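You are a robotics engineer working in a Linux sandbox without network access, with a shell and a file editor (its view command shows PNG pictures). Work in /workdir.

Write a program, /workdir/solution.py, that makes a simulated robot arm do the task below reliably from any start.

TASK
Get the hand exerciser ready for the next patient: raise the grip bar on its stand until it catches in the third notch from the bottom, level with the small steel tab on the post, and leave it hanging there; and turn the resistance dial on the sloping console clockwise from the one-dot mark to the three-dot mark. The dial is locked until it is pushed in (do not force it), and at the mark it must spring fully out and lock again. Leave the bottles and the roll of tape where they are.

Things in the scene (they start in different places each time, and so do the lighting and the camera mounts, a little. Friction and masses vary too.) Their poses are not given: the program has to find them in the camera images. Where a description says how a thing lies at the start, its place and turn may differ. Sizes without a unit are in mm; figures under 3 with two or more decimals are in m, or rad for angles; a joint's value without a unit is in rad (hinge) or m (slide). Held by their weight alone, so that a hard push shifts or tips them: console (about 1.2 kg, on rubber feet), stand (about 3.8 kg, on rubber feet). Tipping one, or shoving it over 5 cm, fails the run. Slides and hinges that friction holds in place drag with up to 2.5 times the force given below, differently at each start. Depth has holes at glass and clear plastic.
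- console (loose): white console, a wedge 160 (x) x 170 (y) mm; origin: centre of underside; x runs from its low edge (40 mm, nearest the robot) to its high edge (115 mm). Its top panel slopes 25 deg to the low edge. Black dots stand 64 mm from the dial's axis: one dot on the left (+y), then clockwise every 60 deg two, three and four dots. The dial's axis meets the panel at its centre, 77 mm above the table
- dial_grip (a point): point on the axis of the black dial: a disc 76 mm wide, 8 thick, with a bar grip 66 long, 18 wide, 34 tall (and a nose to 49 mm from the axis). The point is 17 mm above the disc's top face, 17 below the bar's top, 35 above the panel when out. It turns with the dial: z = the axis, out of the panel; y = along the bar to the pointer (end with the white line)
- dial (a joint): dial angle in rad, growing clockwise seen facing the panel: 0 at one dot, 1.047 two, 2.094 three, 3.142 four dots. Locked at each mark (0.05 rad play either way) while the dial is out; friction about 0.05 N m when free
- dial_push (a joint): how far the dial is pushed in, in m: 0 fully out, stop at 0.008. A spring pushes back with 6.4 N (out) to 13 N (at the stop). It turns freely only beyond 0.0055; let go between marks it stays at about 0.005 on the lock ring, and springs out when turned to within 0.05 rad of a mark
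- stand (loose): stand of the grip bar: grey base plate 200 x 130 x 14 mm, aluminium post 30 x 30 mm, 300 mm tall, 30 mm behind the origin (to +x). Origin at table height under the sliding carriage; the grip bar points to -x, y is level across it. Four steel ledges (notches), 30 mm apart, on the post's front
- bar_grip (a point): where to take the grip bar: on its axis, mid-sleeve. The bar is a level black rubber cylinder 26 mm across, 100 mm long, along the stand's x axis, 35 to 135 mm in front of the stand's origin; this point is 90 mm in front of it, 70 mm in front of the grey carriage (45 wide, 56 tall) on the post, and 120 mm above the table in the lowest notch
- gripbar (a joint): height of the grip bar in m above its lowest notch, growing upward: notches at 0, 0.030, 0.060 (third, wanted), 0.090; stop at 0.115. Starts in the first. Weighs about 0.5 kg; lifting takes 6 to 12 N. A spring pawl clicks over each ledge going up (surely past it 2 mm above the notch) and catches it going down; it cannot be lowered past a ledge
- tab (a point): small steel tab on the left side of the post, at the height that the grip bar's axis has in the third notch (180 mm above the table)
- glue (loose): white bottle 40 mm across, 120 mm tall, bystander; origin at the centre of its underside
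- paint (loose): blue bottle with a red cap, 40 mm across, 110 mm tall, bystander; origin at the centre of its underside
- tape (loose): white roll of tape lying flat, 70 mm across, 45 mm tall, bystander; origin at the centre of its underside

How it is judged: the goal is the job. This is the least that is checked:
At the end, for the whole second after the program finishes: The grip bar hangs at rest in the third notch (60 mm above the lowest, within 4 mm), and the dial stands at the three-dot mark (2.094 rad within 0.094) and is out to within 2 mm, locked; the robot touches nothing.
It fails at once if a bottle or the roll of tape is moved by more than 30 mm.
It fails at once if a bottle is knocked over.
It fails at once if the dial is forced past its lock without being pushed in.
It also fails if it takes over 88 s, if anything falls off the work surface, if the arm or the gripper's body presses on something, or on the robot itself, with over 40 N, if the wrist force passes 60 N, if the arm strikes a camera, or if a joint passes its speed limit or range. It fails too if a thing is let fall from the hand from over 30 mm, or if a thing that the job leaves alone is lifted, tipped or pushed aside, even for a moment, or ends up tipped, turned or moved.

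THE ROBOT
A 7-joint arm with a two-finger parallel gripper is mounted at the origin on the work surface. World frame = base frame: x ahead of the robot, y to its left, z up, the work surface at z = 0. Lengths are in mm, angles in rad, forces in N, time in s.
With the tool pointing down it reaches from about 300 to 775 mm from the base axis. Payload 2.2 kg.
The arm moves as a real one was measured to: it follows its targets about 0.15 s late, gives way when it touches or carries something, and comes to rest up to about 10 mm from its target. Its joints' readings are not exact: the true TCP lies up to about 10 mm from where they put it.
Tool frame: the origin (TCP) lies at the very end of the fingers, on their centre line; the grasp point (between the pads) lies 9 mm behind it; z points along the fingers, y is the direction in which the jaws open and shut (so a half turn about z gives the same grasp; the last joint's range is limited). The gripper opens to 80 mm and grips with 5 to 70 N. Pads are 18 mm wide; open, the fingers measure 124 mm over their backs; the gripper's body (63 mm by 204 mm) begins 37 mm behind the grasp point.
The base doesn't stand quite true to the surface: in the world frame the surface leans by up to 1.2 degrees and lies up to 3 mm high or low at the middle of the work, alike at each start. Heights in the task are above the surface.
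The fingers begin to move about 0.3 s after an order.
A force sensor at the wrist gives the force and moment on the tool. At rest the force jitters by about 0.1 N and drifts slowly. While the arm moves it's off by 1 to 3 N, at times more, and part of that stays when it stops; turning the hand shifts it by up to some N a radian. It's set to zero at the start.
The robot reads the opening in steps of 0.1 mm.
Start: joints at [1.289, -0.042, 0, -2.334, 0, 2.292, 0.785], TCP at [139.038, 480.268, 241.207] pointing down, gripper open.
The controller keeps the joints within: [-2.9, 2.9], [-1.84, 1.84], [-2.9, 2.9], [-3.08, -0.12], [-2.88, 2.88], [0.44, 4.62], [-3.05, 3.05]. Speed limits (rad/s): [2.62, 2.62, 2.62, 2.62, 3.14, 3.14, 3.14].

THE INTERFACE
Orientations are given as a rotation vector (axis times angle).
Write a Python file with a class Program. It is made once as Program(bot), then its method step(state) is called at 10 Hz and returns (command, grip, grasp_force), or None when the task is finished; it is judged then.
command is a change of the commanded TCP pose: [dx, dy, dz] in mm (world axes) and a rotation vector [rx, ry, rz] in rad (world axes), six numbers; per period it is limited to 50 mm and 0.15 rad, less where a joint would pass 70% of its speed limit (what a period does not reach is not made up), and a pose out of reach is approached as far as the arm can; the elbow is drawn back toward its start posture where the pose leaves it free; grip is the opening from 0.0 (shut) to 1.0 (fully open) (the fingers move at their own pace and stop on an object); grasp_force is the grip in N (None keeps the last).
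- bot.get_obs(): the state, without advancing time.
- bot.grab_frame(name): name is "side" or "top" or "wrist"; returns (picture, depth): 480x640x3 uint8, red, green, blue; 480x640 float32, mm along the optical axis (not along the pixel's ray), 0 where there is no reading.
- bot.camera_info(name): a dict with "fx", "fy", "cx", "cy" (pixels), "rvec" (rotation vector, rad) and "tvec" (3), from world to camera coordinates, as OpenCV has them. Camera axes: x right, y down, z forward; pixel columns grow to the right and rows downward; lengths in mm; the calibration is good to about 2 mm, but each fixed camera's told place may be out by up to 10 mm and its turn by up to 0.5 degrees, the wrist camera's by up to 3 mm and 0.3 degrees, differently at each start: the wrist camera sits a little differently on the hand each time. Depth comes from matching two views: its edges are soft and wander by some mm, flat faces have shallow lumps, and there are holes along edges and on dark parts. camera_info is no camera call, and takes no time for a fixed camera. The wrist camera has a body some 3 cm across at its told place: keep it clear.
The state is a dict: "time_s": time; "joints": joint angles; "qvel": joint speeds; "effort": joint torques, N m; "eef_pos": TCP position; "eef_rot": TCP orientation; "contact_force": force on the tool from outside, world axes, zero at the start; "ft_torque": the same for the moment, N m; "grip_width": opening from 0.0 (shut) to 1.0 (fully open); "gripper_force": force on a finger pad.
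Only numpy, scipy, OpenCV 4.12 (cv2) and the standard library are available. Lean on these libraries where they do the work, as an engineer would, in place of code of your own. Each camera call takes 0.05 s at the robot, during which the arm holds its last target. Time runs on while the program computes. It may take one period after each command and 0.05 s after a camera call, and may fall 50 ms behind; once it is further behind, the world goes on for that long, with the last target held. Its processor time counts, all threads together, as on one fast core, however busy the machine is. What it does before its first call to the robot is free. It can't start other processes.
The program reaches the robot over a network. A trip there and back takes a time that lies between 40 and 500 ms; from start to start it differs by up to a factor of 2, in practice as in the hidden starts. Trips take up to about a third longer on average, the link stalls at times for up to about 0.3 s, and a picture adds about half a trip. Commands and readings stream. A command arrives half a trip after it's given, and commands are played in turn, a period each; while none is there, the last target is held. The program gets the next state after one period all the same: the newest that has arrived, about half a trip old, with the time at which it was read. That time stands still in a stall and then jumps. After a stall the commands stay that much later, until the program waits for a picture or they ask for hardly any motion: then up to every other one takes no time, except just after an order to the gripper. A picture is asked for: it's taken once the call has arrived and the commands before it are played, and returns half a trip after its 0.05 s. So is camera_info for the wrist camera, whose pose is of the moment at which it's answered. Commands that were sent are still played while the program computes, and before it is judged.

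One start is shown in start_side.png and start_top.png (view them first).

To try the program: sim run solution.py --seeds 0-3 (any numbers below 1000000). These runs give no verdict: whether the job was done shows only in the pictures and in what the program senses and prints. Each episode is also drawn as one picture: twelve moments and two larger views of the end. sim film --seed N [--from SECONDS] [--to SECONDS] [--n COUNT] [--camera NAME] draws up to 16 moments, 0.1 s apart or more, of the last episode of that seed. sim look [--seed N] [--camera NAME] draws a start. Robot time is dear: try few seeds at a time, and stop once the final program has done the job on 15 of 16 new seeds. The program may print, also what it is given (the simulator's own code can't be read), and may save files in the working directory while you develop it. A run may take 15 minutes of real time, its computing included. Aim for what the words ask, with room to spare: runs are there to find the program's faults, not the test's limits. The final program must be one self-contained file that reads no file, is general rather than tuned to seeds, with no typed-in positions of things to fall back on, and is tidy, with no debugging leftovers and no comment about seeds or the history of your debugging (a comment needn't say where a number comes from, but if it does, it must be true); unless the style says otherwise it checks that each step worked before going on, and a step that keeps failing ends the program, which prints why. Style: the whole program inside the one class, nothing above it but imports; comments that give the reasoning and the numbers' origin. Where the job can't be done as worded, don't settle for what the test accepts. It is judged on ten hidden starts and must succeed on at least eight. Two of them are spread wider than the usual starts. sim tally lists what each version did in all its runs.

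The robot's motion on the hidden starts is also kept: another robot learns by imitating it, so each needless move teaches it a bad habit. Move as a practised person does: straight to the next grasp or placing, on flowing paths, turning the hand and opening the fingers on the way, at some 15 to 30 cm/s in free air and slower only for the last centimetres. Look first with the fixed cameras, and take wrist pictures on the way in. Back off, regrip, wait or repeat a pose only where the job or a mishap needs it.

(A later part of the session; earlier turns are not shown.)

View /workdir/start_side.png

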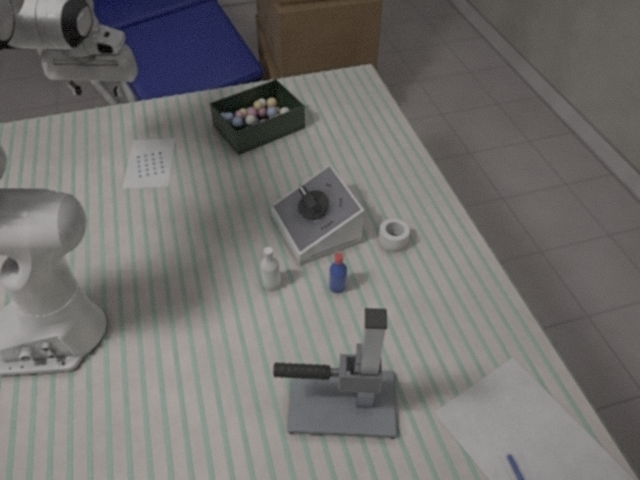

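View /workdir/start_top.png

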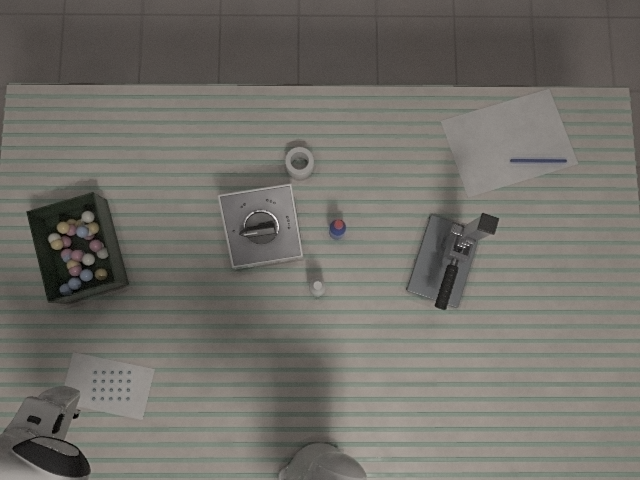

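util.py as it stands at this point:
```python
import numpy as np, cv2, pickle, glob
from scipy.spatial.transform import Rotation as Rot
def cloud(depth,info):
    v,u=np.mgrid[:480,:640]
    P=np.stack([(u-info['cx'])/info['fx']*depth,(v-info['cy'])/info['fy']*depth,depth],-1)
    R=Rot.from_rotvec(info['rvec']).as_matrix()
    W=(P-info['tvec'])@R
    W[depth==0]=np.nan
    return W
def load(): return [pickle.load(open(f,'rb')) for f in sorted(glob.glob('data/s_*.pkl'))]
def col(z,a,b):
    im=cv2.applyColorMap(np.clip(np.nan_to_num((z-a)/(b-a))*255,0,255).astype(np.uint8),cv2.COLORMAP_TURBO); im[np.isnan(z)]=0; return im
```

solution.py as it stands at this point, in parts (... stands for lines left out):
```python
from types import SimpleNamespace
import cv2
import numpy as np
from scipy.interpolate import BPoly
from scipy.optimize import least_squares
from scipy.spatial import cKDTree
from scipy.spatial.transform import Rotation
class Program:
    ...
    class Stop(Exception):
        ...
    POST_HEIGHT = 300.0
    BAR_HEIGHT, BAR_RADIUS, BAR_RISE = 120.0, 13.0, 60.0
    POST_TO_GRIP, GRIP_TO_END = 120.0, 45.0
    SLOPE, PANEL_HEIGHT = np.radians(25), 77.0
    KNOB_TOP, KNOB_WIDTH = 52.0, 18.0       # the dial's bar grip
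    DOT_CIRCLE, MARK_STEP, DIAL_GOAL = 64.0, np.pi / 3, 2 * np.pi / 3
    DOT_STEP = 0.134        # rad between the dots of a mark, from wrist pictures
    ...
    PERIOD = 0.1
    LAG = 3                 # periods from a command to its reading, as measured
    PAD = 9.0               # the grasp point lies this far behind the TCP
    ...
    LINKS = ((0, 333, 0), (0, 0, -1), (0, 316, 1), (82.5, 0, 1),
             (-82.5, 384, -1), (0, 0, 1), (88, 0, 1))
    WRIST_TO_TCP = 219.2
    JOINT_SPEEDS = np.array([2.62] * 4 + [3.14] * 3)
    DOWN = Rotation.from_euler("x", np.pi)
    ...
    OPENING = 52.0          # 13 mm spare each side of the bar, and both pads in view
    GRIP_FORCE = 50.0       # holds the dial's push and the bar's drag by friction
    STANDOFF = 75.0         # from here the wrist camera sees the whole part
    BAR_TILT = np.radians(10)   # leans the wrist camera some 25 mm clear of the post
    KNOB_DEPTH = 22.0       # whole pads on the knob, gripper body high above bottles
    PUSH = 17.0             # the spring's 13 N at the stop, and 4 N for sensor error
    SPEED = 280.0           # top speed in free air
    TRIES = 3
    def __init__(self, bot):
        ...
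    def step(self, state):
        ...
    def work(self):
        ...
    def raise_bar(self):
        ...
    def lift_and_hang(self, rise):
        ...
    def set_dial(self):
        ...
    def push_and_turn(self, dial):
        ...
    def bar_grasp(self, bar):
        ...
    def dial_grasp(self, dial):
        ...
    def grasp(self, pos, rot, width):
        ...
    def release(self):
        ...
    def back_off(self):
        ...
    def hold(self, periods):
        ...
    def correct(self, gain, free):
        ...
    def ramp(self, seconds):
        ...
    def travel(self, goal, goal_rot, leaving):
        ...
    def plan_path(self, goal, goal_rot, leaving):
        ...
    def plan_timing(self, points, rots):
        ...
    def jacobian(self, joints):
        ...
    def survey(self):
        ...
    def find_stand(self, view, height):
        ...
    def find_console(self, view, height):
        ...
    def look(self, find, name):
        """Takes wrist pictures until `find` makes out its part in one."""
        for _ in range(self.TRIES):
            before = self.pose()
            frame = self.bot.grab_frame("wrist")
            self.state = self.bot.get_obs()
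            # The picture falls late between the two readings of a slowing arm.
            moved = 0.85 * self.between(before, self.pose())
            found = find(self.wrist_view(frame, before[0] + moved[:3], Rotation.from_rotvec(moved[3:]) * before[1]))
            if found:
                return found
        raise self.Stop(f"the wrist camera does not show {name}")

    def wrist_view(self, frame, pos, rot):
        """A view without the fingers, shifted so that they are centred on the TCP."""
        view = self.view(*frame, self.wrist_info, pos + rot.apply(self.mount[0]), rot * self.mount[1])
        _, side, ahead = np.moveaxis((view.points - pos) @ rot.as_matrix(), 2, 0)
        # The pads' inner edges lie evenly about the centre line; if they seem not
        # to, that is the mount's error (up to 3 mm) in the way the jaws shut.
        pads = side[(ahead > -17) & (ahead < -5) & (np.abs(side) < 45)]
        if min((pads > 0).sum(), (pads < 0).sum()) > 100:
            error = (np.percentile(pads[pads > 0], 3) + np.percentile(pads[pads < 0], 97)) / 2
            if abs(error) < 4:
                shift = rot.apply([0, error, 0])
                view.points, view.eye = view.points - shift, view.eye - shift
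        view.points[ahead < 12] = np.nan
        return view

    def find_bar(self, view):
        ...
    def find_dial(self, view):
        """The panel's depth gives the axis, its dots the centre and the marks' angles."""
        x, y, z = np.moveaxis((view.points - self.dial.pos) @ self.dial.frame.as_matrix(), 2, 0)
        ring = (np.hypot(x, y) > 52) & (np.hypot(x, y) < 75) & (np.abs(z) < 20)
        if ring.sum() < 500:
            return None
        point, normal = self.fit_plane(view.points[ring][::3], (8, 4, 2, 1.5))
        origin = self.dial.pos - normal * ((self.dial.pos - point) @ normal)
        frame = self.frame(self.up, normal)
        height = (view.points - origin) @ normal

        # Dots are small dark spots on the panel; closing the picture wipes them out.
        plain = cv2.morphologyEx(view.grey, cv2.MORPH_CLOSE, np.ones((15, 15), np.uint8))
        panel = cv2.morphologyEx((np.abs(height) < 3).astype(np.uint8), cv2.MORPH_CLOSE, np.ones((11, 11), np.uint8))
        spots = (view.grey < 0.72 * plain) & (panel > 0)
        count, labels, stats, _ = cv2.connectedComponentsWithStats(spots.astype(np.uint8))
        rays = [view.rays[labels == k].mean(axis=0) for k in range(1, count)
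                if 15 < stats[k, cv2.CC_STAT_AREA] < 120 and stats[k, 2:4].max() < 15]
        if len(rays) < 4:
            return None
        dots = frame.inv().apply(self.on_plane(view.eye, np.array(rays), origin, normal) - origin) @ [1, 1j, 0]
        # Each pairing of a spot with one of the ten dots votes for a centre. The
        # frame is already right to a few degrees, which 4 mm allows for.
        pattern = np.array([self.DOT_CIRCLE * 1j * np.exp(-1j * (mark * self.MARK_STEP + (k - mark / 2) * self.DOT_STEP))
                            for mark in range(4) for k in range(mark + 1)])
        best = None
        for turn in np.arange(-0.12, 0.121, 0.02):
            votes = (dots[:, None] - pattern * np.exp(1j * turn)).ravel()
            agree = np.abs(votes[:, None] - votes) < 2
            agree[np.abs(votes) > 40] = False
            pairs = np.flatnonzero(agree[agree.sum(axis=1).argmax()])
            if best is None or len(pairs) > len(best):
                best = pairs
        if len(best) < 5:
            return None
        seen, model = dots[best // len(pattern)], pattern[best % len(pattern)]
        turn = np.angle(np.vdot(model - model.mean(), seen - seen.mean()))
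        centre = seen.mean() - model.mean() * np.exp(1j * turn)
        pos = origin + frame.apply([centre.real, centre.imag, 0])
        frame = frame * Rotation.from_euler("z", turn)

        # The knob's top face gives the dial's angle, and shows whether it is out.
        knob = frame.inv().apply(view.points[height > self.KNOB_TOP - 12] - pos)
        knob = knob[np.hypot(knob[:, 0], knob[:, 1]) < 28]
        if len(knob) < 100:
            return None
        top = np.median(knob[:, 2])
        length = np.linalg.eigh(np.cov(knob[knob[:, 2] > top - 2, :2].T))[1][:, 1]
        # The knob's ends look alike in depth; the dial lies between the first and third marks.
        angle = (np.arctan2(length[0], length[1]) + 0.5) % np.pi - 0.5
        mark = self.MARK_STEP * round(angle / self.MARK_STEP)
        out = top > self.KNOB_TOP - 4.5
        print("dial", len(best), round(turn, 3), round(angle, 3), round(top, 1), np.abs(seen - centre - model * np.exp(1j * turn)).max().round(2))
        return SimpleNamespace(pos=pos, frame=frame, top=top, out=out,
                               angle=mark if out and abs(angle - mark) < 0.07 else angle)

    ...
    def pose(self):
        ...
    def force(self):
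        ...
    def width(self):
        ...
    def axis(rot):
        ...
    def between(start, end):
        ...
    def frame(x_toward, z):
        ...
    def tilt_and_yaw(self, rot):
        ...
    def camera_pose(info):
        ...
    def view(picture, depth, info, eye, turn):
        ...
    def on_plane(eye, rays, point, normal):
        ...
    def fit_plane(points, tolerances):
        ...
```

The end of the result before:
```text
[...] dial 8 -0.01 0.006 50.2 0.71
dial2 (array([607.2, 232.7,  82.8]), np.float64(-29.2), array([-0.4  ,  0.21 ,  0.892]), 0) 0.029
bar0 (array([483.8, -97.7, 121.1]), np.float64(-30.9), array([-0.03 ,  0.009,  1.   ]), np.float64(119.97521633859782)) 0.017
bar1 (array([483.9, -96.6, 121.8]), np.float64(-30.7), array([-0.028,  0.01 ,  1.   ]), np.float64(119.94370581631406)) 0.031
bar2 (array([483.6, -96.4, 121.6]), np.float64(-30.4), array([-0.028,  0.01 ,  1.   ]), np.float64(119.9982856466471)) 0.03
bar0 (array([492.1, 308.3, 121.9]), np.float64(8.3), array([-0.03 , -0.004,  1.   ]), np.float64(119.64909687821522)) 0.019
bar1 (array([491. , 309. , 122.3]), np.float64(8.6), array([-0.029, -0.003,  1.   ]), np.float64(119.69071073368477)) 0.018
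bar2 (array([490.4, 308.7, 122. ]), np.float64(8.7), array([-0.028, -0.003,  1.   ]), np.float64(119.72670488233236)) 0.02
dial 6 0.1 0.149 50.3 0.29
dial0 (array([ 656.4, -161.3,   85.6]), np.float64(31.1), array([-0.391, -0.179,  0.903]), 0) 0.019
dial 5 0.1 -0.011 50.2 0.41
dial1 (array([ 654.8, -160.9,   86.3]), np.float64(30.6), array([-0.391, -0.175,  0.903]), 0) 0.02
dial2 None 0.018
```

```bash
cd /workdir; python3 - <<'E'
s=open('solution.py').read()
def rep(a,b):
    global s
    assert s.count(a)==1,a
    s=s.replace(a,b)
rep("""            # The picture falls late between the two readings of a slowing arm.
            moved = 0.85 *""","""            # The slowing arm has made some 60 % of its way between the two readings
            # when the picture is taken (found by comparing with pictures at rest).
            moved = 0.6 *""")
rep("""        view.points[ahead < 12] = np.nan
""","""        view.points[cv2.dilate((ahead < 12).astype(np.uint8), np.ones((9, 9), np.uint8)) > 0] = np.nan
""")
rep("angle=mark if out and abs(angle - mark) < 0.07 else angle","angle=mark if out else angle")
open('solution.py','w').write(s)
E
cat > devtail.py <<'E'


import pickle, sys, time as _time
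_Base = Program
class Program(_Base):
    def __init__(self, bot):
        self.log=[]; self.pics=[]; outer=self
        class B:
            def get_obs(s): return bot.get_obs()
            def camera_info(s,n):
                i=bot.camera_info(n); outer.pics.append(('info',n,i)); return i
            def grab_frame(s,n):
                a=outer.state; f=bot.grab_frame(n); outer.pics.append(('pic',n,f,a,bot.get_obs())); return f
        self.raw=bot; self.tail=None
        super().__init__(B()); self.o0=self.state
    def where(self):
        g=self.job; n=[]
        while g is not None and g.gi_frame is not None:
            n.append('%s:%d'%(g.gi_code.co_name,g.gi_frame.f_lineno)); g=g.gi_yieldfrom
        return '>'.join(n[2:] or n[1:])
    def step(self, state):
        r=super().step(state)
        self.log.append(dict(st=state,pos=self.pos.copy(),rot=self.rot.as_rotvec(),trim=self.trim.copy(),w=self.where(),zero=getattr(self,'zero',np.zeros(3)),op=self.opening))
        if r is None:
            end={n:self.raw.grab_frame(n)+(self.raw.camera_info(n),) for n in ('wrist','top','side')}
            f=lambda o:{k:(v.as_rotvec() if isinstance(v,Rotation) else v) for k,v in vars(o).items()}
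            name='/workdir/data/r_%d.pkl'%_time.time_ns(); print(name)
            pickle.dump(dict(log=self.log,pics=self.pics,end=end,o0=self.o0,bar=f(self.bar),dial=f(self.dial)),open(name,'wb'))
        return r
E
cat > show.py <<'E'
from util import *
import sys
np.set_printoptions(suppress=True,linewidth=250,formatter={'float':lambda x:'%6.1f'%x})
d=pickle.load(open(sys.argv[1],'rb')); only=sys.argv[2] if len(sys.argv)>2 else ''
print('t where | meas in part frame | goal+trim in part frame | rot meas mrad (part frame) | F part | M(0.01Nm) | width gf')
B=Rot.from_rotvec(d['bar']['frame']); D=Rot.from_rotvec(d['dial']['frame'])
for l in d['log']:
    st=l['st']; p=st['eef_pos']
    if 'travel' in l['w'] and only!='all': continue
    nb=np.linalg.norm(p-d['bar']['pos'])<np.linalg.norm(p-d['dial']['pos'])
    if only in('bar','dial') and (only=='bar')!=nb: continue
    F,o=(B,d['bar']['pos']) if nb else (D,d['dial']['pos'])
    R=Rot.from_rotvec(st['eef_rot']); L=F.inv()*R; z=L.apply([0,0,1]); x=L.apply([1,0,0])
    ang=np.arctan2(x[1],x[0]) if nb else np.arctan2(x[0],x[1])
    print('%5.2f %-24s'%(st['time_s'],l['w'][:24]),F.inv().apply(p-o),F.inv().apply(l['pos']+l['trim'][:3]-o),'%5.0f %5.0f %5.0f'%(z[0]*1e3,z[1]*1e3,ang*1e3),F.inv().apply(st['contact_force']-l['zero']),F.inv().apply(st['ft_torque'])*100,'%.1f %.0f'%(st['grip_width']*80,st['gripper_force']))
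E
cat solution.py devtail.py > dev.py; sim run dev.py --seeds 2; python3 show.py $(ls data/r_* | tail -1)
```

```text
seed 2: ran (31.22 s)
  peaks (forces smoothed over 0.04 s; joint_speed as a share of its limit): {'wrist_N': 29.09, 'joint_speed': 0.53}
  printed:
    path 0 0 56.0 inf 56.0
    dial 7 -0.014 0.001 50.3 0.14
    path 0 0 45.0 48.0 45.0
    bar 59.97118719709728
    Done: the bar hangs in the third notch and the dial is locked at three dots.
    /workdir/data/r_1799219706941041011.pkl
seed 2 drawn, picture: /workdir/pics/film_11_2.png
1 run
t where | meas in part frame | goal+trim in part frame | rot meas mrad (part frame) | F part | M(0.01Nm) | width gf
 2.57 grasp:213                [  -8.6   -4.0  104.8] [  -2.5    3.0   98.9]   -49   -21    -3 [   0.6   -0.4    0.2] [  -0.4   57.9   -1.1] 51.9 0
 2.81 grasp:213                [  -7.0   -1.4  102.7] [  -1.9    3.0   94.5]   -38   -20    -1 [   0.1   -0.5    0.4] [   0.4   61.1   -0.8] 51.9 0
 2.91 grasp:213                [  -6.8   -1.1  102.9] [  -0.9    3.1   87.6]   -38   -20    -0 [  -0.1   -0.3    0.2] [   0.1   62.7   -1.0] 51.9 0
 3.01 grasp:213                [  -6.7   -1.2  102.6] [   0.4    3.3   78.8]   -36   -20    -1 [   0.1   -0.5    0.5] [   1.4   63.1   -1.8] 51.9 0
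 3.11 grasp:213                [  -6.7   -1.7  100.2] [   2.2    3.8   68.7]   -33   -21    -1 [   0.3    0.2    0.9] [   1.3   63.2   -1.5] 51.9 0
 3.21 grasp:213                [  -6.2   -2.8   94.3] [   4.2    4.6   58.2]   -29   -19    -0 [   0.2   -1.0    0.7] [   0.2   64.7   -1.0] 51.9 0
 3.31 grasp:213                [  -5.0   -3.8   85.4] [   4.8    5.4   48.1]   -23   -16     0 [   1.3   -1.2    0.4] [  -1.1   64.7   -1.0] 51.9 0
 3.41 grasp:213                [  -3.4   -4.1   75.0] [   5.1    6.3   39.2]   -15   -12     1 [  -0.0   -0.2    1.2] [  -2.3   65.8   -0.8] 51.9 0
 3.51 grasp:213                [  -1.7   -3.7   64.1] [   5.4    7.2   32.3]    -7    -7     1 [   1.0    0.5    0.9] [  -2.2   65.4   -0.3] 51.9 0
 3.60 grasp:213                [  -1.0   -2.8   54.6] [   5.7    7.9   28.0]    -2    -5     1 [   0.3   -0.6    0.7] [  -2.8   66.8   -0.0] 51.9 0
 3.71 grasp:213                [  -0.6   -1.4   44.5] [   5.8    8.2   26.5]     1    -3     1 [   0.5   -0.7    0.2] [  -1.9   68.5   -0.6] 51.9 0
 3.81 grasp:219                [   0.1   -0.0   37.2] [   5.8    8.2   26.5]     5    -2    -0 [  -0.3    0.5    0.9] [  -2.1   68.6    0.3] 51.9 0
 3.90 grasp:229                [   0.7    1.2   32.5] [   5.7    8.0   26.5]     7    -0    -1 [   0.0    0.0    0.0] [  -2.2   69.0   -0.3] 51.9 0
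 4.01 grasp:229                [   1.5    2.4   29.9] [   5.4    7.5   26.5]     9     1    -2 [   0.0    0.0    0.0] [  -2.0   69.0   -0.3] 51.9 0
 4.11 grasp:229                [   2.0    3.2   29.9] [   5.0    6.8   26.5]    10     2    -2 [   0.0    0.0    0.0] [  -2.2   69.9    1.1] 51.9 0
 4.21 grasp:229                [   2.2    3.5   30.0] [   4.6    6.1   26.5]    11     2    -2 [   0.0    0.0    0.0] [  -1.7   69.2    0.0] 51.9 0
 4.31 grasp:229                [   2.3    3.4   30.0] [   4.1    5.5   26.5]    11     2    -2 [   0.0    0.0    0.0] [  -3.2   69.3    0.1] 50.4 0
 4.41 grasp:229                [   2.5    3.2   29.9] [   3.6    4.8   26.5]    11     2    -2 [   0.0    0.0    0.0] [  -2.3   69.4    0.1] 42.1 0
 4.51 grasp:229                [   2.7    3.0   29.8] [   3.1    4.2   26.5]    11     2    -1 [   0.0    0.0    0.0] [  -2.9   69.2    0.5] 32.3 0
 4.61 grasp:229                [   1.9    2.7   29.4] [   3.1    4.2   26.5]    10     1    -2 [  -2.1   -0.2   -2.4] [  10.8  126.9    0.7] 22.4 1
 4.71 push_and_turn:162        [   0.4    2.6   28.9] [   3.1    4.2   25.5]     8     1    -3 [  -2.3   -0.3    3.2] [   4.3  146.0   -3.8] 17.6 50
 4.81 push_and_turn:162        [   0.3    2.6   28.9] [   3.1    4.2   24.5]     8     1    -3 [  -2.2   -0.4    1.3] [  -9.2  133.8   -4.7] 17.6 50
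 4.91 push_and_turn:162        [   0.3    2.7   28.9] [   3.1    4.2   23.5]     8     1    -3 [  -2.0   -0.5    1.5] [ -11.0  130.9   -3.7] 17.6 50
 5.01 push_and_turn:162        [   0.3    2.6   28.9] [   3.1    4.2   22.5]     8     1    -3 [  -1.7   -0.5    1.6] [  -7.3  126.8   -4.1] 17.6 50
 5.11 push_and_turn:162        [   0.3    2.6   28.9] [   3.1    4.2   21.5]     8     1    -3 [  -1.5   -0.3    1.7] [  -3.4  122.6   -4.3] 17.6 50
 5.21 push_and_turn:162        [   0.3    2.6   28.9] [   3.1    4.2   20.5]     8     1    -3 [  -1.5   -0.2    2.2] [   1.1  123.3   -3.6] 17.6 50
 5.31 push_and_turn:162        [   0.3    2.6   28.9] [   3.1    4.2   19.5]     8     1    -3 [  -1.7    0.1    3.0] [  -0.4  123.4   -4.1] 17.6 50
 5.41 push_and_turn:162        [   0.3    2.6   28.9] [   3.1    4.2   18.5]     8     1    -3 [  -1.6   -0.0    4.0] [  -1.9  123.3   -3.0] 17.6 50
 5.50 push_and_turn:162        [   0.3    2.6   28.8] [   3.1    4.2   17.5]     8     1    -3 [  -1.8   -0.5    4.9] [  -7.5  125.7   -3.7] 17.6 50
 5.61 push_and_turn:162        [   0.3    2.5   28.7] [   3.1    4.2   16.5]     8     1    -3 [  -1.6   -0.2    5.3] [  -6.0  121.5   -4.1] 17.6 50
 5.71 push_and_turn:162        [   0.3    2.5   28.3] [   3.1    4.2   15.5]     8     2    -3 [  -0.9    0.1    5.6] [  -2.9  117.2   -3.8] 17.6 50
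 5.81 push_and_turn:162        [   0.2    2.5   27.7] [   3.1    4.2   14.5]     7     3    -3 [  -1.2    0.2    5.9] [  -1.2  111.7   -1.9] 17.6 50
 5.91 push_and_turn:162        [   0.2    2.5   27.2] [   3.1    4.2   13.5]     7     4    -3 [  -0.7    0.2    6.5] [  -0.9  107.4   -1.3] 17.6 50
 6.01 push_and_turn:162        [   0.2    2.4   26.8] [   3.1    4.2   12.5]     7     4    -3 [  -0.9    0.4    6.8] [  -0.2  103.4   -0.4] 17.6 50
 6.11 push_and_turn:162        [   0.2    2.4   26.3] [   3.1    4.2   11.5]     7     5    -3 [  -0.8    0.8    7.1] [   0.6   98.5   -0.1] 17.6 50
 6.21 push_and_turn:162        [   0.1    2.4   25.9] [   3.1    4.2   10.5]     7     6    -3 [  -0.5    0.9    7.4] [   1.6   94.6    0.5] 17.6 50
 6.31 push_and_turn:162        [   0.1    2.4   25.4] [   3.1    4.2    9.5]     7     7    -3 [  -0.5    1.1    7.6] [   1.9   93.5    0.7] 17.6 50
 6.41 push_and_turn:162        [   0.1    2.4   24.9] [   3.1    4.2    8.5]     7     7    -3 [  -0.4    0.6    7.9] [  -1.5   93.8    0.8] 17.6 50
 6.51 push_and_turn:162        [   0.1    2.3   24.3] [   3.1    4.2    7.5]     7     7    -3 [  -0.5    0.5    8.7] [  -4.3   94.2   -1.0] 17.6 50
 6.60 push_and_turn:162        [   0.1    2.3   23.8] [   3.1    4.2    6.5]     7     7    -3 [  -0.6    0.0    9.0] [  -7.4   94.0    0.3] 17.6 50
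 6.71 push_and_turn:162        [   0.1    2.3   23.1] [   3.1    4.2    5.5]     7     7    -3 [  -0.3    0.6    9.1] [ -11.5   93.8    3.6] 17.6 50
 6.81 push_and_turn:162        [   0.1    2.3   22.5] [   3.1    4.2    4.5]     7     7    -2 [   0.2    0.5   10.0] [ -15.1   92.5    5.7] 17.6 50
 6.91 push_and_turn:162        [   0.0    2.3   22.0] [   3.1    4.2    3.5]     7     7    -2 [  -0.4    0.2   10.8] [ -19.1   91.1    8.6] 17.6 50
 7.01 push_and_turn:162        [   0.0    2.3   21.4] [   3.1    4.2    2.5]     7     7    -1 [  -0.1    0.1   11.0] [ -22.7   89.8   10.8] 17.6 50
 7.10 push_and_turn:162        [   0.0    2.3   20.8] [   3.1    4.2    1.5]     7     7    -1 [  -0.4   -0.2   11.6] [ -25.7   89.3   10.3] 17.6 50
 7.21 push_and_turn:162        [   0.0    2.3   20.6] [   3.1    4.2    0.5]     6     7     0 [  -0.9   -1.9   14.9] [ -64.9  102.5   11.3] 17.6 50
 7.31 push_and_turn:162        [   0.0    2.3   20.6] [   3.1    4.2   -0.5]     6     7     1 [  -1.0   -1.9   15.2] [ -67.0  101.6   11.4] 17.6 50
 7.41 push_and_turn:163>hold:2 [   0.0    2.3   20.6] [   3.1    4.2   -0.5]     6     7     2 [  -1.2   -2.0   16.2] [ -68.6  100.6   11.1] 17.6 50
 7.51 push_and_turn:163>hold:2 [   0.0    2.3   20.6] [   3.1    4.2   -0.5]     5     7     3 [  -1.1   -2.1   16.8] [ -71.5  100.0   11.8] 17.6 50
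 7.61 push_and_turn:163>hold:2 [   0.1    2.3   20.6] [   3.1    4.2   -0.5]     5     7     4 [  -0.9   -2.0   17.5] [ -71.8   99.3   10.9] 17.6 50
 7.70 push_and_turn:163>hold:2 [   0.1    2.3   20.6] [   3.1    4.2   -0.5]     5     7     5 [  -1.3   -2.0   17.3] [ -71.6   99.2   11.5] 17.6 50
 7.81 push_and_turn:163>hold:2 [   0.1    2.3   20.6] [   3.1    4.2   -0.5]     4     7     6 [  -1.3   -2.2   17.3] [ -71.5   99.2   10.8] 17.6 50
 7.90 push_and_turn:163>hold:2 [   0.1    2.3   20.6] [   3.1    4.2   -0.5]     4     7     7 [  -1.6   -2.4   17.4] [ -71.7   97.6   11.2] 17.6 50
 8.01 push_and_turn:163>hold:2 [   0.1    2.3   20.6] [   3.1    4.2   -0.5]     4     7     7 [  -1.3   -2.1   17.7] [ -72.0   97.7   11.7] 17.6 50
 8.10 push_and_turn:163>hold:2 [   0.1    2.3   20.6] [   3.1    4.2   -0.5]     4     7     8 [  -1.1   -2.2   17.8] [ -72.7   97.2   11.1] 17.6 50
 8.20 push_and_turn:169        [   0.1    2.3   20.5] [   3.1    4.2   -0.5]     3     7     9 [  -1.3   -2.1   17.8] [ -73.5   97.3   12.0] 17.6 50
 8.31 push_and_turn:169        [   0.1    2.3   20.5] [   3.1    4.2   -0.5]     3     7    10 [  -1.6   -2.2   17.8] [ -74.7   98.3   11.2] 17.6 50
 8.41 push_and_turn:169        [   0.1    2.3   20.5] [   3.1    4.2   -0.5]     3     8    11 [  -1.4   -2.3   18.1] [ -77.2   99.9   11.2] 17.6 50
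 8.51 push_and_turn:169        [   0.2    2.3   20.5] [   3.1    4.2   -0.5]     1     8    15 [  -2.1   -2.8   18.4] [ -85.2  105.3   11.9] 17.6 50
 8.60 push_and_turn:169        [   0.3    2.3   20.5] [   3.1    4.2   -0.5]    -2     8    25 [  -2.3   -2.6   17.6] [ -85.5   95.9   12.5] 17.6 50
 8.71 push_and_turn:169        [   0.9    2.3   20.2] [   3.1    4.2   -0.5]    -4    10    57 [  -1.9   -1.8   17.5] [ -74.9   74.2   14.2] 17.6 50
 8.81 push_and_turn:169        [   1.4    2.5   20.1] [   3.1    4.2   -0.5]    -5    11   107 [  -1.2   -2.8   19.0] [ -88.8   66.3   14.8] 17.6 50
 8.91 push_and_turn:169        [   1.7    2.5   20.0] [   3.1    4.2   -0.5]    -6    10   174 [  -1.9   -3.2   19.8] [-102.1   58.8   14.7] 17.6 50
 9.01 push_and_turn:169        [   2.0    2.6   19.9] [   3.1    4.2   -0.5]    -7     8   256 [  -2.5   -3.7   20.5] [-112.0   50.2   15.2] 17.6 50
 9.11 push_and_turn:169        [   2.4    2.7   19.8] [   3.1    4.2   -0.5]    -8     7   351 [  -1.3   -4.3   20.1] [-120.7   41.5   16.0] 17.6 50
 9.21 push_and_turn:169        [   2.6    2.6   19.8] [   3.1    4.2   -0.5]    -9     6   458 [  -0.0   -2.6   17.6] [ -97.8   22.2   15.3] 17.6 50
 9.31 push_and_turn:169        [   2.8    2.6   19.8] [   3.1    4.2   -0.5]   -11     7   576 [  -0.1   -4.0   21.0] [-129.5   36.1   16.1] 17.6 50
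 9.41 push_and_turn:169        [   2.9    2.6   19.9] [   3.1    4.2   -0.5]   -13     7   700 [  -0.3   -3.2   21.6] [-134.3   22.1   16.9] 17.6 50
 9.51 push_and_turn:169        [   3.1    2.5   19.9] [   3.1    4.2   -0.5]   -15     6   831 [  -0.4   -6.1   20.4] [-144.5   12.4   17.2] 17.6 50
 9.61 push_and_turn:169        [   3.3    2.4   20.0] [   3.1    4.2   -0.5]   -17     6   965 [   0.6   -5.8   20.8] [-153.4    5.4   17.8] 17.6 50
 9.71 push_and_turn:169        [   3.4    2.3   20.0] [   3.1    4.2   -0.5]   -18     6  1100 [   2.1   -5.5   20.9] [-161.9   -0.1   17.9] 17.6 50
 9.81 push_and_turn:169        [   3.4    2.2   20.0] [   3.1    4.2   -0.5]   -20     7  1235 [   0.8   -5.6   19.5] [-146.8    0.4   17.2] 17.6 50
 9.91 push_and_turn:169        [   3.5    2.1   20.0] [   3.1    4.2   -0.5]   -22     8  1366 [   1.0   -6.4   22.1] [-162.1    3.3   17.4] 17.6 50
10.00 push_and_turn:169        [   3.6    2.0   20.1] [   3.1    4.2   -0.5]   -23     8  1481 [   0.1   -6.0   24.1] [-168.9   -0.2   17.7] 17.6 50
10.10 push_and_turn:169        [   3.7    1.9   20.1] [   3.1    4.2   -0.5]   -24     9  1599 [   1.1   -6.5   22.1] [-171.0    1.1   18.4] 17.6 50
10.21 push_and_turn:169        [   3.7    1.9   20.2] [   3.1    4.2   -0.5]   -25    10  1716 [   0.4   -7.1   22.9] [-168.4    5.4   17.7] 17.6 50
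10.31 push_and_turn:169        [   3.7    1.8   20.2] [   3.1    4.2   -0.5]   -26    11  1811 [   0.8   -6.9   22.1] [-169.5    5.2   17.4] 17.6 50
10.41 push_and_turn:169        [   3.7    1.8   20.2] [   3.1    4.2   -0.5]   -26    11  1894 [   0.1   -7.3   23.0] [-170.5    9.5   17.9] 17.6 50
10.51 push_and_turn:169        [   3.7    1.7   20.2] [   3.1    4.2   -0.5]   -26    11  1961 [   0.2   -6.8   23.1] [-171.6    9.0   17.7] 17.6 50
10.61 push_and_turn:170>hold:2 [   3.7    1.7   20.2] [   3.1    4.2   -0.5]   -26    11  2013 [   0.1   -7.2   22.4] [-170.2   10.2   17.0] 17.6 50
10.71 push_and_turn:170>hold:2 [   3.7    1.7   20.2] [   3.1    4.2   -0.5]   -26    11  2049 [  -0.1   -6.5   23.6] [-176.2   16.4   16.6] 17.6 50
10.80 push_and_turn:170>hold:2 [   3.7    1.6   20.2] [   3.1    4.2   -0.5]   -26    11  2069 [  -0.4   -7.9   24.4] [-181.3   19.5   18.0] 17.6 50
10.91 push_and_turn:170>hold:2 [   3.7    1.7   20.2] [   3.1    4.2   -0.5]   -26    11  2082 [  -0.4   -8.2   24.5] [-186.0   22.3   17.5] 17.6 50
11.01 push_and_turn:170>hold:2 [   3.7    1.6   20.2] [   3.1    4.2   -0.5]   -25    11  2089 [  -0.4   -8.3   24.6] [-188.4   23.7   18.1] 17.6 50
11.11 push_and_turn:170>hold:2 [   3.6    1.7   20.2] [   3.1    4.2   -0.5]   -24    11  2092 [   0.2   -9.0   25.2] [-203.2    6.6   18.3] 17.6 50
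11.21 push_and_turn:170>hold:2 [   3.6    1.7   20.2] [   3.1    4.2   -0.5]   -21     9  2092 [   0.4   -9.5   26.6] [-211.0   21.4   17.5] 17.6 50
11.31 push_and_turn:170>hold:2 [   3.7    1.8   20.2] [   3.1    4.2   -0.5]   -18     8  2093 [  -0.0   -7.8   24.3] [-168.9   32.0   14.3] 17.6 50
11.41 push_and_turn:175        [   3.8    1.9   20.1] [   3.1    4.2    0.5]   -14     7  2093 [  -0.3   -7.1   23.6] [-152.9   49.8   12.3] 17.6 50
11.51 push_and_turn:175        [   3.8    1.9   20.1] [   3.1    4.2    1.5]   -12     5  2092 [  -0.8   -7.9   26.0] [-168.1   65.0   11.7] 17.6 50
11.61 push_and_turn:175        [   3.7    1.9   20.1] [   3.1    4.2    2.5]    -9     4  2092 [  -1.1   -8.2   26.5] [-174.1   73.9   10.6] 17.6 50
11.71 push_and_turn:175        [   3.7    1.9   20.1] [   3.1    4.2    3.5]    -7     3  2092 [  -0.8   -8.2   25.5] [-170.2   80.7    9.9] 17.6 50
11.81 push_and_turn:175        [   3.7    1.9   20.1] [   3.1    4.2    4.5]    -6     2  2092 [  -0.7   -8.2   24.5] [-165.3   85.8    9.3] 17.6 50
11.91 push_and_turn:175        [   3.7    2.0   20.1] [   3.1    4.2    5.5]    -5     2  2092 [  -1.0   -7.7   23.5] [-161.2   89.5    8.9] 17.6 50
12.01 push_and_turn:175        [   3.7    2.0   20.1] [   3.1    4.2    6.5]    -4     1  2092 [  -0.9   -7.8   22.6] [-156.3   91.3    8.3] 17.6 50
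12.11 push_and_turn:175        [   3.6    2.0   20.1] [   3.1    4.2    7.5]    -3     1  2092 [  -1.0   -7.5   21.3] [-151.6   92.7    8.1] 17.6 50
12.20 push_and_turn:175        [   3.6    2.0   20.2] [   3.1    4.2    8.5]    -2     1  2092 [  -0.9   -7.4   20.5] [-146.7   94.6    7.4] 17.6 50
12.30 push_and_turn:175        [   3.6    2.0   20.2] [   3.1    4.2    9.5]    -2     1  2092 [  -0.9   -7.1   19.4] [-140.1   95.0    6.5] 17.6 50
12.41 push_and_turn:175        [   3.6    2.0   20.2] [   3.1    4.2   10.5]    -1     0  2092 [  -1.0   -6.8   18.1] [-131.7   96.3    6.9] 17.6 50
< truncated lines 111-157 >
...        [  -4.6   -1.0   12.6] [  10.5    2.0  -10.2]   177    -2     6 [  -0.2    0.2   -0.3] [   3.4   26.8   -0.5] 51.9 0
19.56 grasp:219                [  -3.4   -1.2    4.9] [  10.9    2.2  -10.1]   177    -0     5 [   0.2    0.1   -0.8] [   1.6   29.5   -1.1] 51.9 0
19.66 grasp:229                [  -1.2   -0.9   -2.6] [  11.3    2.4  -10.0]   177     0     4 [   0.0    0.0    0.0] [   1.2   28.9   -0.4] 51.9 0
19.75 grasp:229                [   1.0   -0.1   -7.4] [  11.3    2.4  -10.0]   177     0     3 [   0.0    0.0    0.0] [   2.5   27.8   -0.4] 51.9 0
19.86 grasp:229                [   3.2    0.7   -9.7] [  11.0    2.3  -10.1]   177     1     2 [   0.0    0.0    0.0] [   1.8   27.7   -0.6] 51.9 0
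19.96 grasp:229                [   4.6    1.2   -9.2] [  10.5    2.0  -10.2]   178     3     1 [   0.0    0.0    0.0] [   2.5   26.1   -0.5] 51.9 0
20.06 grasp:229                [   5.4    1.5   -8.8] [   9.7    1.7  -10.3]   179     4     0 [   0.0    0.0    0.0] [   2.2   27.0   -0.9] 51.9 0
20.15 grasp:229                [   5.6    1.6   -8.7] [   8.9    1.4  -10.5]   179     5    -0 [   0.0    0.0    0.0] [   1.6   27.9   -0.2] 51.9 0
20.26 grasp:229                [   5.6    1.7   -8.8] [   8.1    1.1  -10.6]   179     6    -1 [   0.0    0.0    0.0] [   2.6   27.8   -0.8] 47.3 0
20.36 grasp:229                [   5.5    1.7   -8.9] [   7.4    0.7  -10.7]   179     6    -1 [   0.0    0.0    0.0] [   1.7   28.8   -0.9] 38.0 0
20.46 grasp:229                [   5.7    0.3   -9.1] [   7.4    0.7  -10.7]   178     6    -4 [  -4.5   -6.6    6.7] [-165.2   93.5  -29.4] 28.3 4
20.56 lift_and_hang:125        [   5.8   -1.3   -9.4] [   7.4    0.7   -7.7]   177     5    -6 [  -1.9   -2.5    5.7] [ -61.3   56.3   -0.2] 25.0 50
20.66 lift_and_hang:125        [   5.8   -1.2   -9.5] [   7.5    0.7   -4.7]   177     5    -7 [  -1.9   -3.1    6.4] [ -77.1   52.3   -2.6] 25.0 50
20.76 lift_and_hang:125        [   5.8   -1.3   -9.5] [   7.5    0.7   -1.7]   177     6    -7 [  -2.2   -3.2    7.3] [ -80.9   53.2   -2.5] 25.0 50
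20.86 lift_and_hang:125        [   5.8   -1.2   -9.5] [   7.5    0.7    1.3]   177     6    -7 [  -2.0   -3.5    7.1] [ -82.1   50.0   -0.9] 25.0 50
20.96 lift_and_hang:125        [   5.8   -1.2   -9.4] [   7.6    0.6    4.3]   176     6    -7 [  -0.7   -3.0    3.9] [ -77.0   37.9    2.1] 25.0 50
21.06 lift_and_hang:125        [   5.9   -1.2   -9.3] [   7.6    0.6    7.3]   177     7    -7 [  -0.4   -2.4    1.1] [ -73.4   36.2    1.7] 25.0 50
21.16 lift_and_hang:125        [   5.9   -1.2   -9.2] [   7.7    0.6   10.3]   177     7    -6 [  -0.1   -2.3   -2.0] [ -66.7   36.3   -4.2] 25.0 50
21.26 lift_and_hang:125        [   6.0   -1.2   -9.1] [   7.7    0.6   13.3]   177     7    -5 [   0.2   -2.0   -4.6] [ -61.6   36.9   -9.6] 25.0 50
21.36 lift_and_hang:125        [   6.0   -1.2   -8.9] [   7.8    0.6   16.3]   177     8    -4 [   0.7   -1.9   -7.2] [ -56.3   37.7  -14.4] 25.0 50
21.46 lift_and_hang:125        [   6.1   -1.1   -8.7] [   7.8    0.5   19.3]   177     8    -3 [   0.5   -2.0   -8.6] [ -58.8   48.0  -20.6] 25.0 50
21.56 lift_and_hang:125        [   6.1   -1.1   -7.5] [   7.9    0.5   22.3]   177     8    -2 [   0.1   -2.2   -8.9] [ -61.8   55.2  -24.4] 25.0 50
21.65 lift_and_hang:125        [   6.1   -1.2   -5.1] [   7.9    0.5   25.3]   176     9    -2 [  -0.6   -2.5   -8.3] [ -65.0   61.8  -28.0] 25.0 50
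21.76 lift_and_hang:125        [   6.2   -1.2   -1.5] [   8.0    0.5   28.3]   175     9    -1 [  -0.1   -2.6   -8.4] [ -69.2   65.4  -30.6] 25.0 50
21.86 lift_and_hang:125        [   6.3   -1.3    1.9] [   8.0    0.5   31.3]   174     9    -1 [   0.2   -2.7   -8.2] [ -70.8   66.5  -32.6] 25.0 50
21.96 lift_and_hang:125        [   6.3   -1.3    5.0] [   8.1    0.4   34.3]   173     9    -1 [  -0.2   -3.0   -8.3] [ -74.5   65.9  -33.5] 25.0 50
22.06 lift_and_hang:125        [   6.4   -1.3    8.0] [   8.1    0.4   37.3]   173    10    -1 [   0.3   -2.4   -8.3] [ -76.5   64.5  -33.9] 25.0 50
22.16 lift_and_hang:125        [   6.4   -1.4   10.1] [   8.1    0.4   40.3]   172    10    -1 [   1.7   -1.9  -12.0] [ -60.5   25.6  -32.4] 25.0 50
22.26 lift_and_hang:125        [   6.4   -1.4   11.0] [   8.2    0.4   43.3]   172    10    -1 [   2.2   -1.9  -13.0] [ -61.2   25.4  -32.7] 25.0 50
22.36 lift_and_hang:125        [   6.5   -1.4   12.3] [   8.2    0.4   46.3]   171    10    -1 [   2.0   -1.6  -13.6] [ -63.8   29.7  -33.2] 25.0 50
22.46 lift_and_hang:125        [   6.5   -1.4   14.5] [   8.3    0.3   49.3]   170    10    -1 [   1.9   -2.3  -14.1] [ -64.7   29.4  -33.1] 25.0 50
22.55 lift_and_hang:125        [   6.6   -1.4   17.1] [   8.3    0.3   52.3]   169    10    -1 [  -0.0   -2.7  -10.6] [ -88.0   61.0  -35.7] 25.0 50
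22.66 lift_and_hang:125        [   6.7   -1.5   22.4] [   8.4    0.3   55.3]   169    11    -1 [  -1.1   -3.3   -8.6] [ -95.2   83.6  -35.6] 25.0 50
22.76 lift_and_hang:125        [   6.7   -1.5   28.0] [   8.4    0.3   58.3]   169    11    -2 [  -1.0   -3.8   -8.1] [ -97.1   66.3  -34.9] 25.0 50
22.85 lift_and_hang:125        [   6.8   -1.6   32.1] [   8.5    0.3   61.3]   170    12    -2 [  -0.7   -2.9   -8.7] [ -98.0   58.0  -34.3] 25.0 50
22.96 lift_and_hang:125        [   6.8   -1.6   35.6] [   8.5    0.2   64.3]   170    12    -2 [  -0.7   -2.9   -9.0] [-100.8   49.5  -33.8] 25.0 50
23.06 lift_and_hang:125        [   6.9   -1.7   38.1] [   8.6    0.2   67.3]   171    13    -3 [   0.4   -3.0   -8.6] [-102.6   43.7  -32.4] 25.0 50
23.16 lift_and_hang:125        [   6.9   -1.7   39.9] [   8.6    0.2   70.3]   171    13    -3 [   2.5   -2.2  -12.0] [ -88.6   13.8  -29.1] 25.0 50
23.26 lift_and_hang:125        [   7.0   -1.7   40.5] [   8.7    0.2   73.3]   170    12    -3 [   1.9   -2.4  -13.2] [ -90.0   24.3  -29.4] 25.0 50
23.36 lift_and_hang:125        [   7.0   -1.7   41.8] [   8.7    0.2   76.3]   168    12    -3 [   1.5   -2.0  -13.3] [ -90.2   28.9  -28.2] 25.0 50
23.46 lift_and_hang:125        [   7.0   -1.7   44.0] [   8.7    0.1   79.3]   167    11    -3 [   1.8   -2.5  -13.7] [ -89.7   26.9  -25.9] 25.0 50
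23.56 lift_and_hang:125        [   7.1   -1.7   46.9] [   8.8    0.1   82.3]   167    11    -4 [   0.5   -3.1  -10.4] [-107.5   56.4  -27.1] 25.0 50
23.66 lift_and_hang:125        [   7.1   -1.8   51.8] [   8.8    0.1   85.3]   168    12    -5 [   2.1   -3.5  -11.2] [-124.0   18.6  -27.0] 25.0 50
23.76 lift_and_hang:126>hold:2 [   7.2   -1.9   57.6] [   8.8    0.1   85.3]   170    13    -6 [   0.5   -2.6   -8.2] [-117.9   42.9  -19.6] 25.0 50
23.86 lift_and_hang:126>hold:2 [   7.3   -1.9   62.4] [   8.8    0.1   85.3]   172    13    -6 [   1.5   -3.2   -7.9] [-121.3   34.9  -15.9] 25.0 50
23.96 lift_and_hang:126>hold:2 [   7.4   -2.0   65.7] [   8.8    0.1   85.3]   172    13    -7 [   0.9   -3.7   -8.3] [-120.9   34.5  -15.9] 25.0 50
24.06 lift_and_hang:126>hold:2 [   7.4   -2.0   68.2] [   8.8    0.1   85.3]   172    13    -7 [   0.9   -3.5   -8.3] [-121.5   37.9  -14.9] 25.0 50
24.16 lift_and_hang:126>hold:2 [   7.4   -2.0   69.3] [   8.8    0.1   85.3]   172    13    -7 [   2.6   -2.6  -10.1] [-105.6    7.4  -13.2] 25.0 50
24.24 lift_and_hang:126>hold:2 [   7.4   -2.0   69.3] [   8.8    0.1   85.3]   172    13    -7 [   2.8   -2.5  -10.9] [-104.3    5.3  -12.4] 25.0 50
24.36 lift_and_hang:126>hold:2 [   7.4   -2.0   69.3] [   8.8    0.1   85.3]   172    12    -7 [   2.8   -2.4  -10.9] [-103.6    5.4  -11.8] 25.0 50
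24.45 lift_and_hang:126>hold:2 [   7.4   -2.0   69.3] [   8.8    0.1   85.3]   172    12    -7 [   2.9   -2.6  -11.0] [-103.0    4.4  -12.9] 25.0 50
24.55 lift_and_hang:131        [   7.4   -2.0   69.3] [   8.8    0.1   83.8]   172    12    -7 [   2.9   -2.5  -11.2] [-102.4    5.3  -12.7] 25.0 50
24.66 lift_and_hang:131        [   7.4   -2.0   69.3] [   8.8    0.1   82.3]   172    12    -7 [   3.0   -2.5  -11.2] [-101.7    4.9  -12.9] 25.0 50
24.75 lift_and_hang:131        [   7.4   -2.1   69.3] [   8.8    0.1   80.8]   172    12    -7 [   2.9   -2.6  -11.4] [-102.0    4.1  -12.4] 25.0 50
24.86 lift_and_hang:131        [   7.4   -2.1   69.3] [   8.7    0.1   79.3]   172    12    -7 [   3.0   -2.6  -11.4] [-101.0    3.9  -12.8] 25.0 50
24.95 lift_and_hang:131        [   7.4   -2.1   69.3] [   8.7    0.1   77.8]   172    12    -7 [   3.1   -2.3  -11.4] [-100.5    3.4  -12.4] 25.0 50
25.06 lift_and_hang:131        [   7.4   -2.1   69.3] [   8.7    0.2   76.3]   172    12    -7 [   3.1   -2.4  -11.5] [ -97.9    1.4  -12.4] 25.0 50
25.16 lift_and_hang:131        [   7.4   -2.1   69.3] [   8.7    0.2   74.8]   172    12    -7 [   3.5   -2.3  -11.2] [ -95.5   -7.2  -12.4] 25.0 50
25.26 lift_and_hang:131        [   7.4   -2.1   69.3] [   8.7    0.2   73.3]   172    12    -7 [   3.9   -2.0  -10.5] [ -91.6  -16.9  -12.2] 25.0 50
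25.36 lift_and_hang:131        [   7.3   -2.1   69.2] [   8.6    0.2   71.8]   172    12    -7 [   3.5   -2.2   -9.3] [ -93.3  -16.0  -12.5] 25.0 50
25.45 lift_and_hang:131        [   7.3   -2.1   69.2] [   8.6    0.2   70.3]   172    12    -7 [   3.4   -2.2   -8.1] [ -93.6  -16.3  -12.3] 25.0 50
25.56 lift_and_hang:131        [   7.3   -2.1   69.1] [   8.6    0.2   68.8]   172    12    -7 [   3.5   -2.4   -6.6] [ -93.1  -20.4  -11.9] 25.0 50
25.66 lift_and_hang:131        [   7.2   -2.1   69.0] [   8.6    0.2   67.3]   171    11    -7 [   3.6   -2.2   -5.2] [ -91.9  -27.3  -12.0] 25.0 50
25.76 lift_and_hang:131        [   7.2   -2.2   68.8] [   8.5    0.2   65.8]   171    11    -7 [   4.2   -2.0   -4.7] [ -85.9  -38.4  -12.7] 25.0 50
25.86 lift_and_hang:131        [   7.1   -2.2   68.5] [   8.5    0.2   64.3]   171    11    -6 [   5.9   -1.4   -4.3] [ -69.5  -78.1  -11.3] 25.0 50
25.96 lift_and_hang:131        [   7.0   -2.2   68.2] [   8.5    0.2   62.8]   170    11    -6 [   6.6   -1.0   -3.6] [ -61.0  -96.2  -11.7] 25.0 50
26.06 lift_and_hang:131        [   7.0   -2.2   67.5] [   8.5    0.3   61.3]   170    10    -6 [   6.0   -0.8   -3.6] [ -59.5  -93.8  -13.2] 25.0 50
26.16 lift_and_hang:131        [   7.0   -2.2   66.3] [   8.4    0.3   59.8]   169    10    -6 [   5.9   -1.2   -4.1] [ -57.9  -90.3  -14.4] 25.0 50
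26.26 lift_and_hang:131        [   7.0   -2.2   64.6] [   8.4    0.3   58.3]   168    10    -5 [   5.5   -1.5   -3.8] [ -56.5  -85.1  -15.9] 25.0 50
26.36 lift_and_hang:131        [   7.0   -2.2   62.8] [   8.4    0.3   56.8]   167    10    -5 [   5.3   -0.9   -4.0] [ -56.0  -80.4  -18.9] 25.0 50
26.45 lift_and_hang:131        [   6.9   -2.2   61.3] [   8.4    0.3   55.3]   166     9    -4 [   5.2   -1.3   -3.9] [ -54.7  -76.0  -19.4] 25.0 50
26.56 lift_and_hang:131        [   6.9   -2.1   59.7] [   8.4    0.3   53.8]   166     9    -4 [   4.9   -1.5   -3.9] [ -53.1  -70.6  -20.5] 25.0 50
26.66 lift_and_hang:131        [   6.9   -2.1   58.2] [   8.3    0.3   52.3]   165     9    -4 [   4.7   -0.9   -3.6] [ -52.3  -67.1  -22.4] 25.0 50
26.76 lift_and_hang:131        [   6.9   -2.1   56.8] [   8.3    0.3   50.8]   164     9    -3 [   4.7   -1.3   -3.7] [ -51.5  -63.1  -24.9] 25.0 50
26.86 lift_and_hang:131        [   6.9   -2.1   55.2] [   8.3    0.3   49.3]   164     9    -3 [   4.1   -1.5   -3.6] [ -49.9  -60.2  -26.7] 25.0 50
26.95 lift_and_hang:131        [   6.9   -2.1   53.9] [   8.3    0.3   47.8]   163     8    -2 [   3.9   -1.6   -3.8] [ -49.7  -56.4  -28.4] 25.0 50
27.06 lift_and_hang:131        [   6.8   -2.1   52.2] [   8.2    0.4   46.3]   162     8    -2 [   3.6   -0.9   -3.7] [ -47.6  -52.9  -30.5] 25.0 50
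27.16 lift_and_hang:132>hold:2 [   6.8   -2.0   50.7] [   8.2    0.4   46.3]   162     8    -2 [   0.2   -2.0    3.3] [ -67.6    5.8  -33.4] 25.0 50
27.26 lift_and_hang:132>hold:2 [   6.8   -2.0   50.6] [   8.2    0.4   46.3]   162     8    -2 [  -0.1   -2.3    2.5] [ -71.8    6.3  -34.2] 25.0 50
27.36 lift_and_hang:132>hold:2 [   6.8   -2.0   50.6] [   8.2    0.4   46.3]   162     7    -1 [  -0.3   -2.3    3.5] [ -72.5    8.6  -33.5] 25.0 50
27.45 lift_and_hang:132>hold:2 [   6.8   -2.0   50.5] [   8.2    0.4   46.3]   163     7    -2 [  -1.2   -2.9    5.8] [ -79.0   23.2  -34.1] 25.0 50
27.56 lift_and_hang:132>hold:2 [   6.8   -2.0   50.5] [   8.2    0.4   46.3]   164     7    -2 [  -1.6   -3.3    6.6] [ -82.7   32.5  -35.0] 25.0 50
27.66 lift_and_hang:132>hold:2 [   6.8   -2.0   50.5] [   8.2    0.4   46.3]   164     7    -2 [  -1.6   -3.0    6.8] [ -82.2   32.6  -34.7] 25.0 50
27.76 lift_and_hang:132>hold:2 [   6.8   -2.0   50.5] [   8.2    0.4   46.3]   164     7    -2 [  -1.6   -3.0    6.7] [ -82.2   32.8  -34.5] 25.0 50
27.86 lift_and_hang:132>hold:2 [   6.8   -2.0   50.5] [   8.2    0.4   46.3]   164     7    -2 [  -1.5   -2.9    6.7] [ -82.2   32.9  -34.9] 25.0 50
27.96 release:240              [   6.8   -2.0   50.5] [   8.2    0.4   46.3]   164     7    -2 [  -1.6   -3.0    6.6] [ -81.6   32.4  -34.3] 25.0 50
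28.06 release:240              [   6.8   -2.0   50.5] [   8.2    0.4   46.3]   164     7    -2 [  -1.7   -3.1    6.7] [ -82.4   33.2  -34.5] 25.0 50
28.16 release:240              [   6.8   -2.0   50.5] [   8.2    0.4   46.3]   164     7    -2 [  -1.7   -3.2    6.5] [ -82.5   33.5  -35.2] 25.0 50
28.26 release:240              [   6.8   -2.0   50.5] [   8.2    0.4   46.3]   164     7    -2 [  -1.7   -3.0    6.8] [ -82.3   32.9  -34.6] 25.0 50
28.36 release:240              [   6.8   -2.0   50.5] [   8.2    0.4   46.3]   164     7    -2 [  -1.7   -3.1    6.6] [ -82.4   32.2  -35.3] 25.0 50
28.46 back_off:247             [   6.0   -1.4   49.9] [   7.8    0.4   48.5]   163     7     0 [   0.9    0.4    0.3] [  -1.4   24.0   -0.2] 29.7 0
28.56 back_off:247             [   4.1    0.3   48.3] [   6.7    0.4   54.9]   161     8     5 [   0.4    0.5    0.2] [   3.0   28.6    0.2] 38.9 0
28.65 back_off:247             [   3.7    0.8   47.8] [   5.0    0.4   64.7]   161     8     6 [   0.4    0.3    0.1] [   2.4   26.4   -0.2] 47.9 0
28.76 back_off:247             [   3.8    0.9   47.8] [   2.9    0.4   76.8]   161     9     6 [   0.3    0.4    0.2] [   1.0   24.5   -0.4] 51.6 0
28.86 back_off:247             [   4.0    1.0   48.1] [   0.6    0.4   89.6]   162     9     6 [   0.2    0.3   -0.3] [  -1.5   28.8   -0.4] 51.9 0
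28.96 back_off:247             [   5.5    2.1   51.8] [  -1.5    0.4  101.7]   169    12     6 [   0.1   -0.1   -0.6] [  -0.9   28.3   -0.1] 51.9 0
29.06 back_off:247             [   7.7    3.8   61.0] [  -3.3    0.4  111.5]   184    18     7 [   1.8   -0.7   -0.2] [   2.1   24.3    0.4] 51.9 0
29.16 back_off:247             [   7.8    4.4   73.8] [  -4.4    0.4  117.9]   192    19     7 [   0.1    0.6   -0.1] [   1.0   27.9   -0.6] 51.9 0
29.25 back_off:247             [   6.5    4.2   87.0] [  -4.8    0.4  120.1]   196    17     8 [   1.0   -0.1    1.1] [   0.2   28.8   -0.6] 51.9 0
29.36                          [   4.1    3.6  101.7] [  -4.8    0.4  120.1]   199    14     8 [   1.3    0.6    1.3] [   0.1   29.9   -0.4] 51.9 0
```

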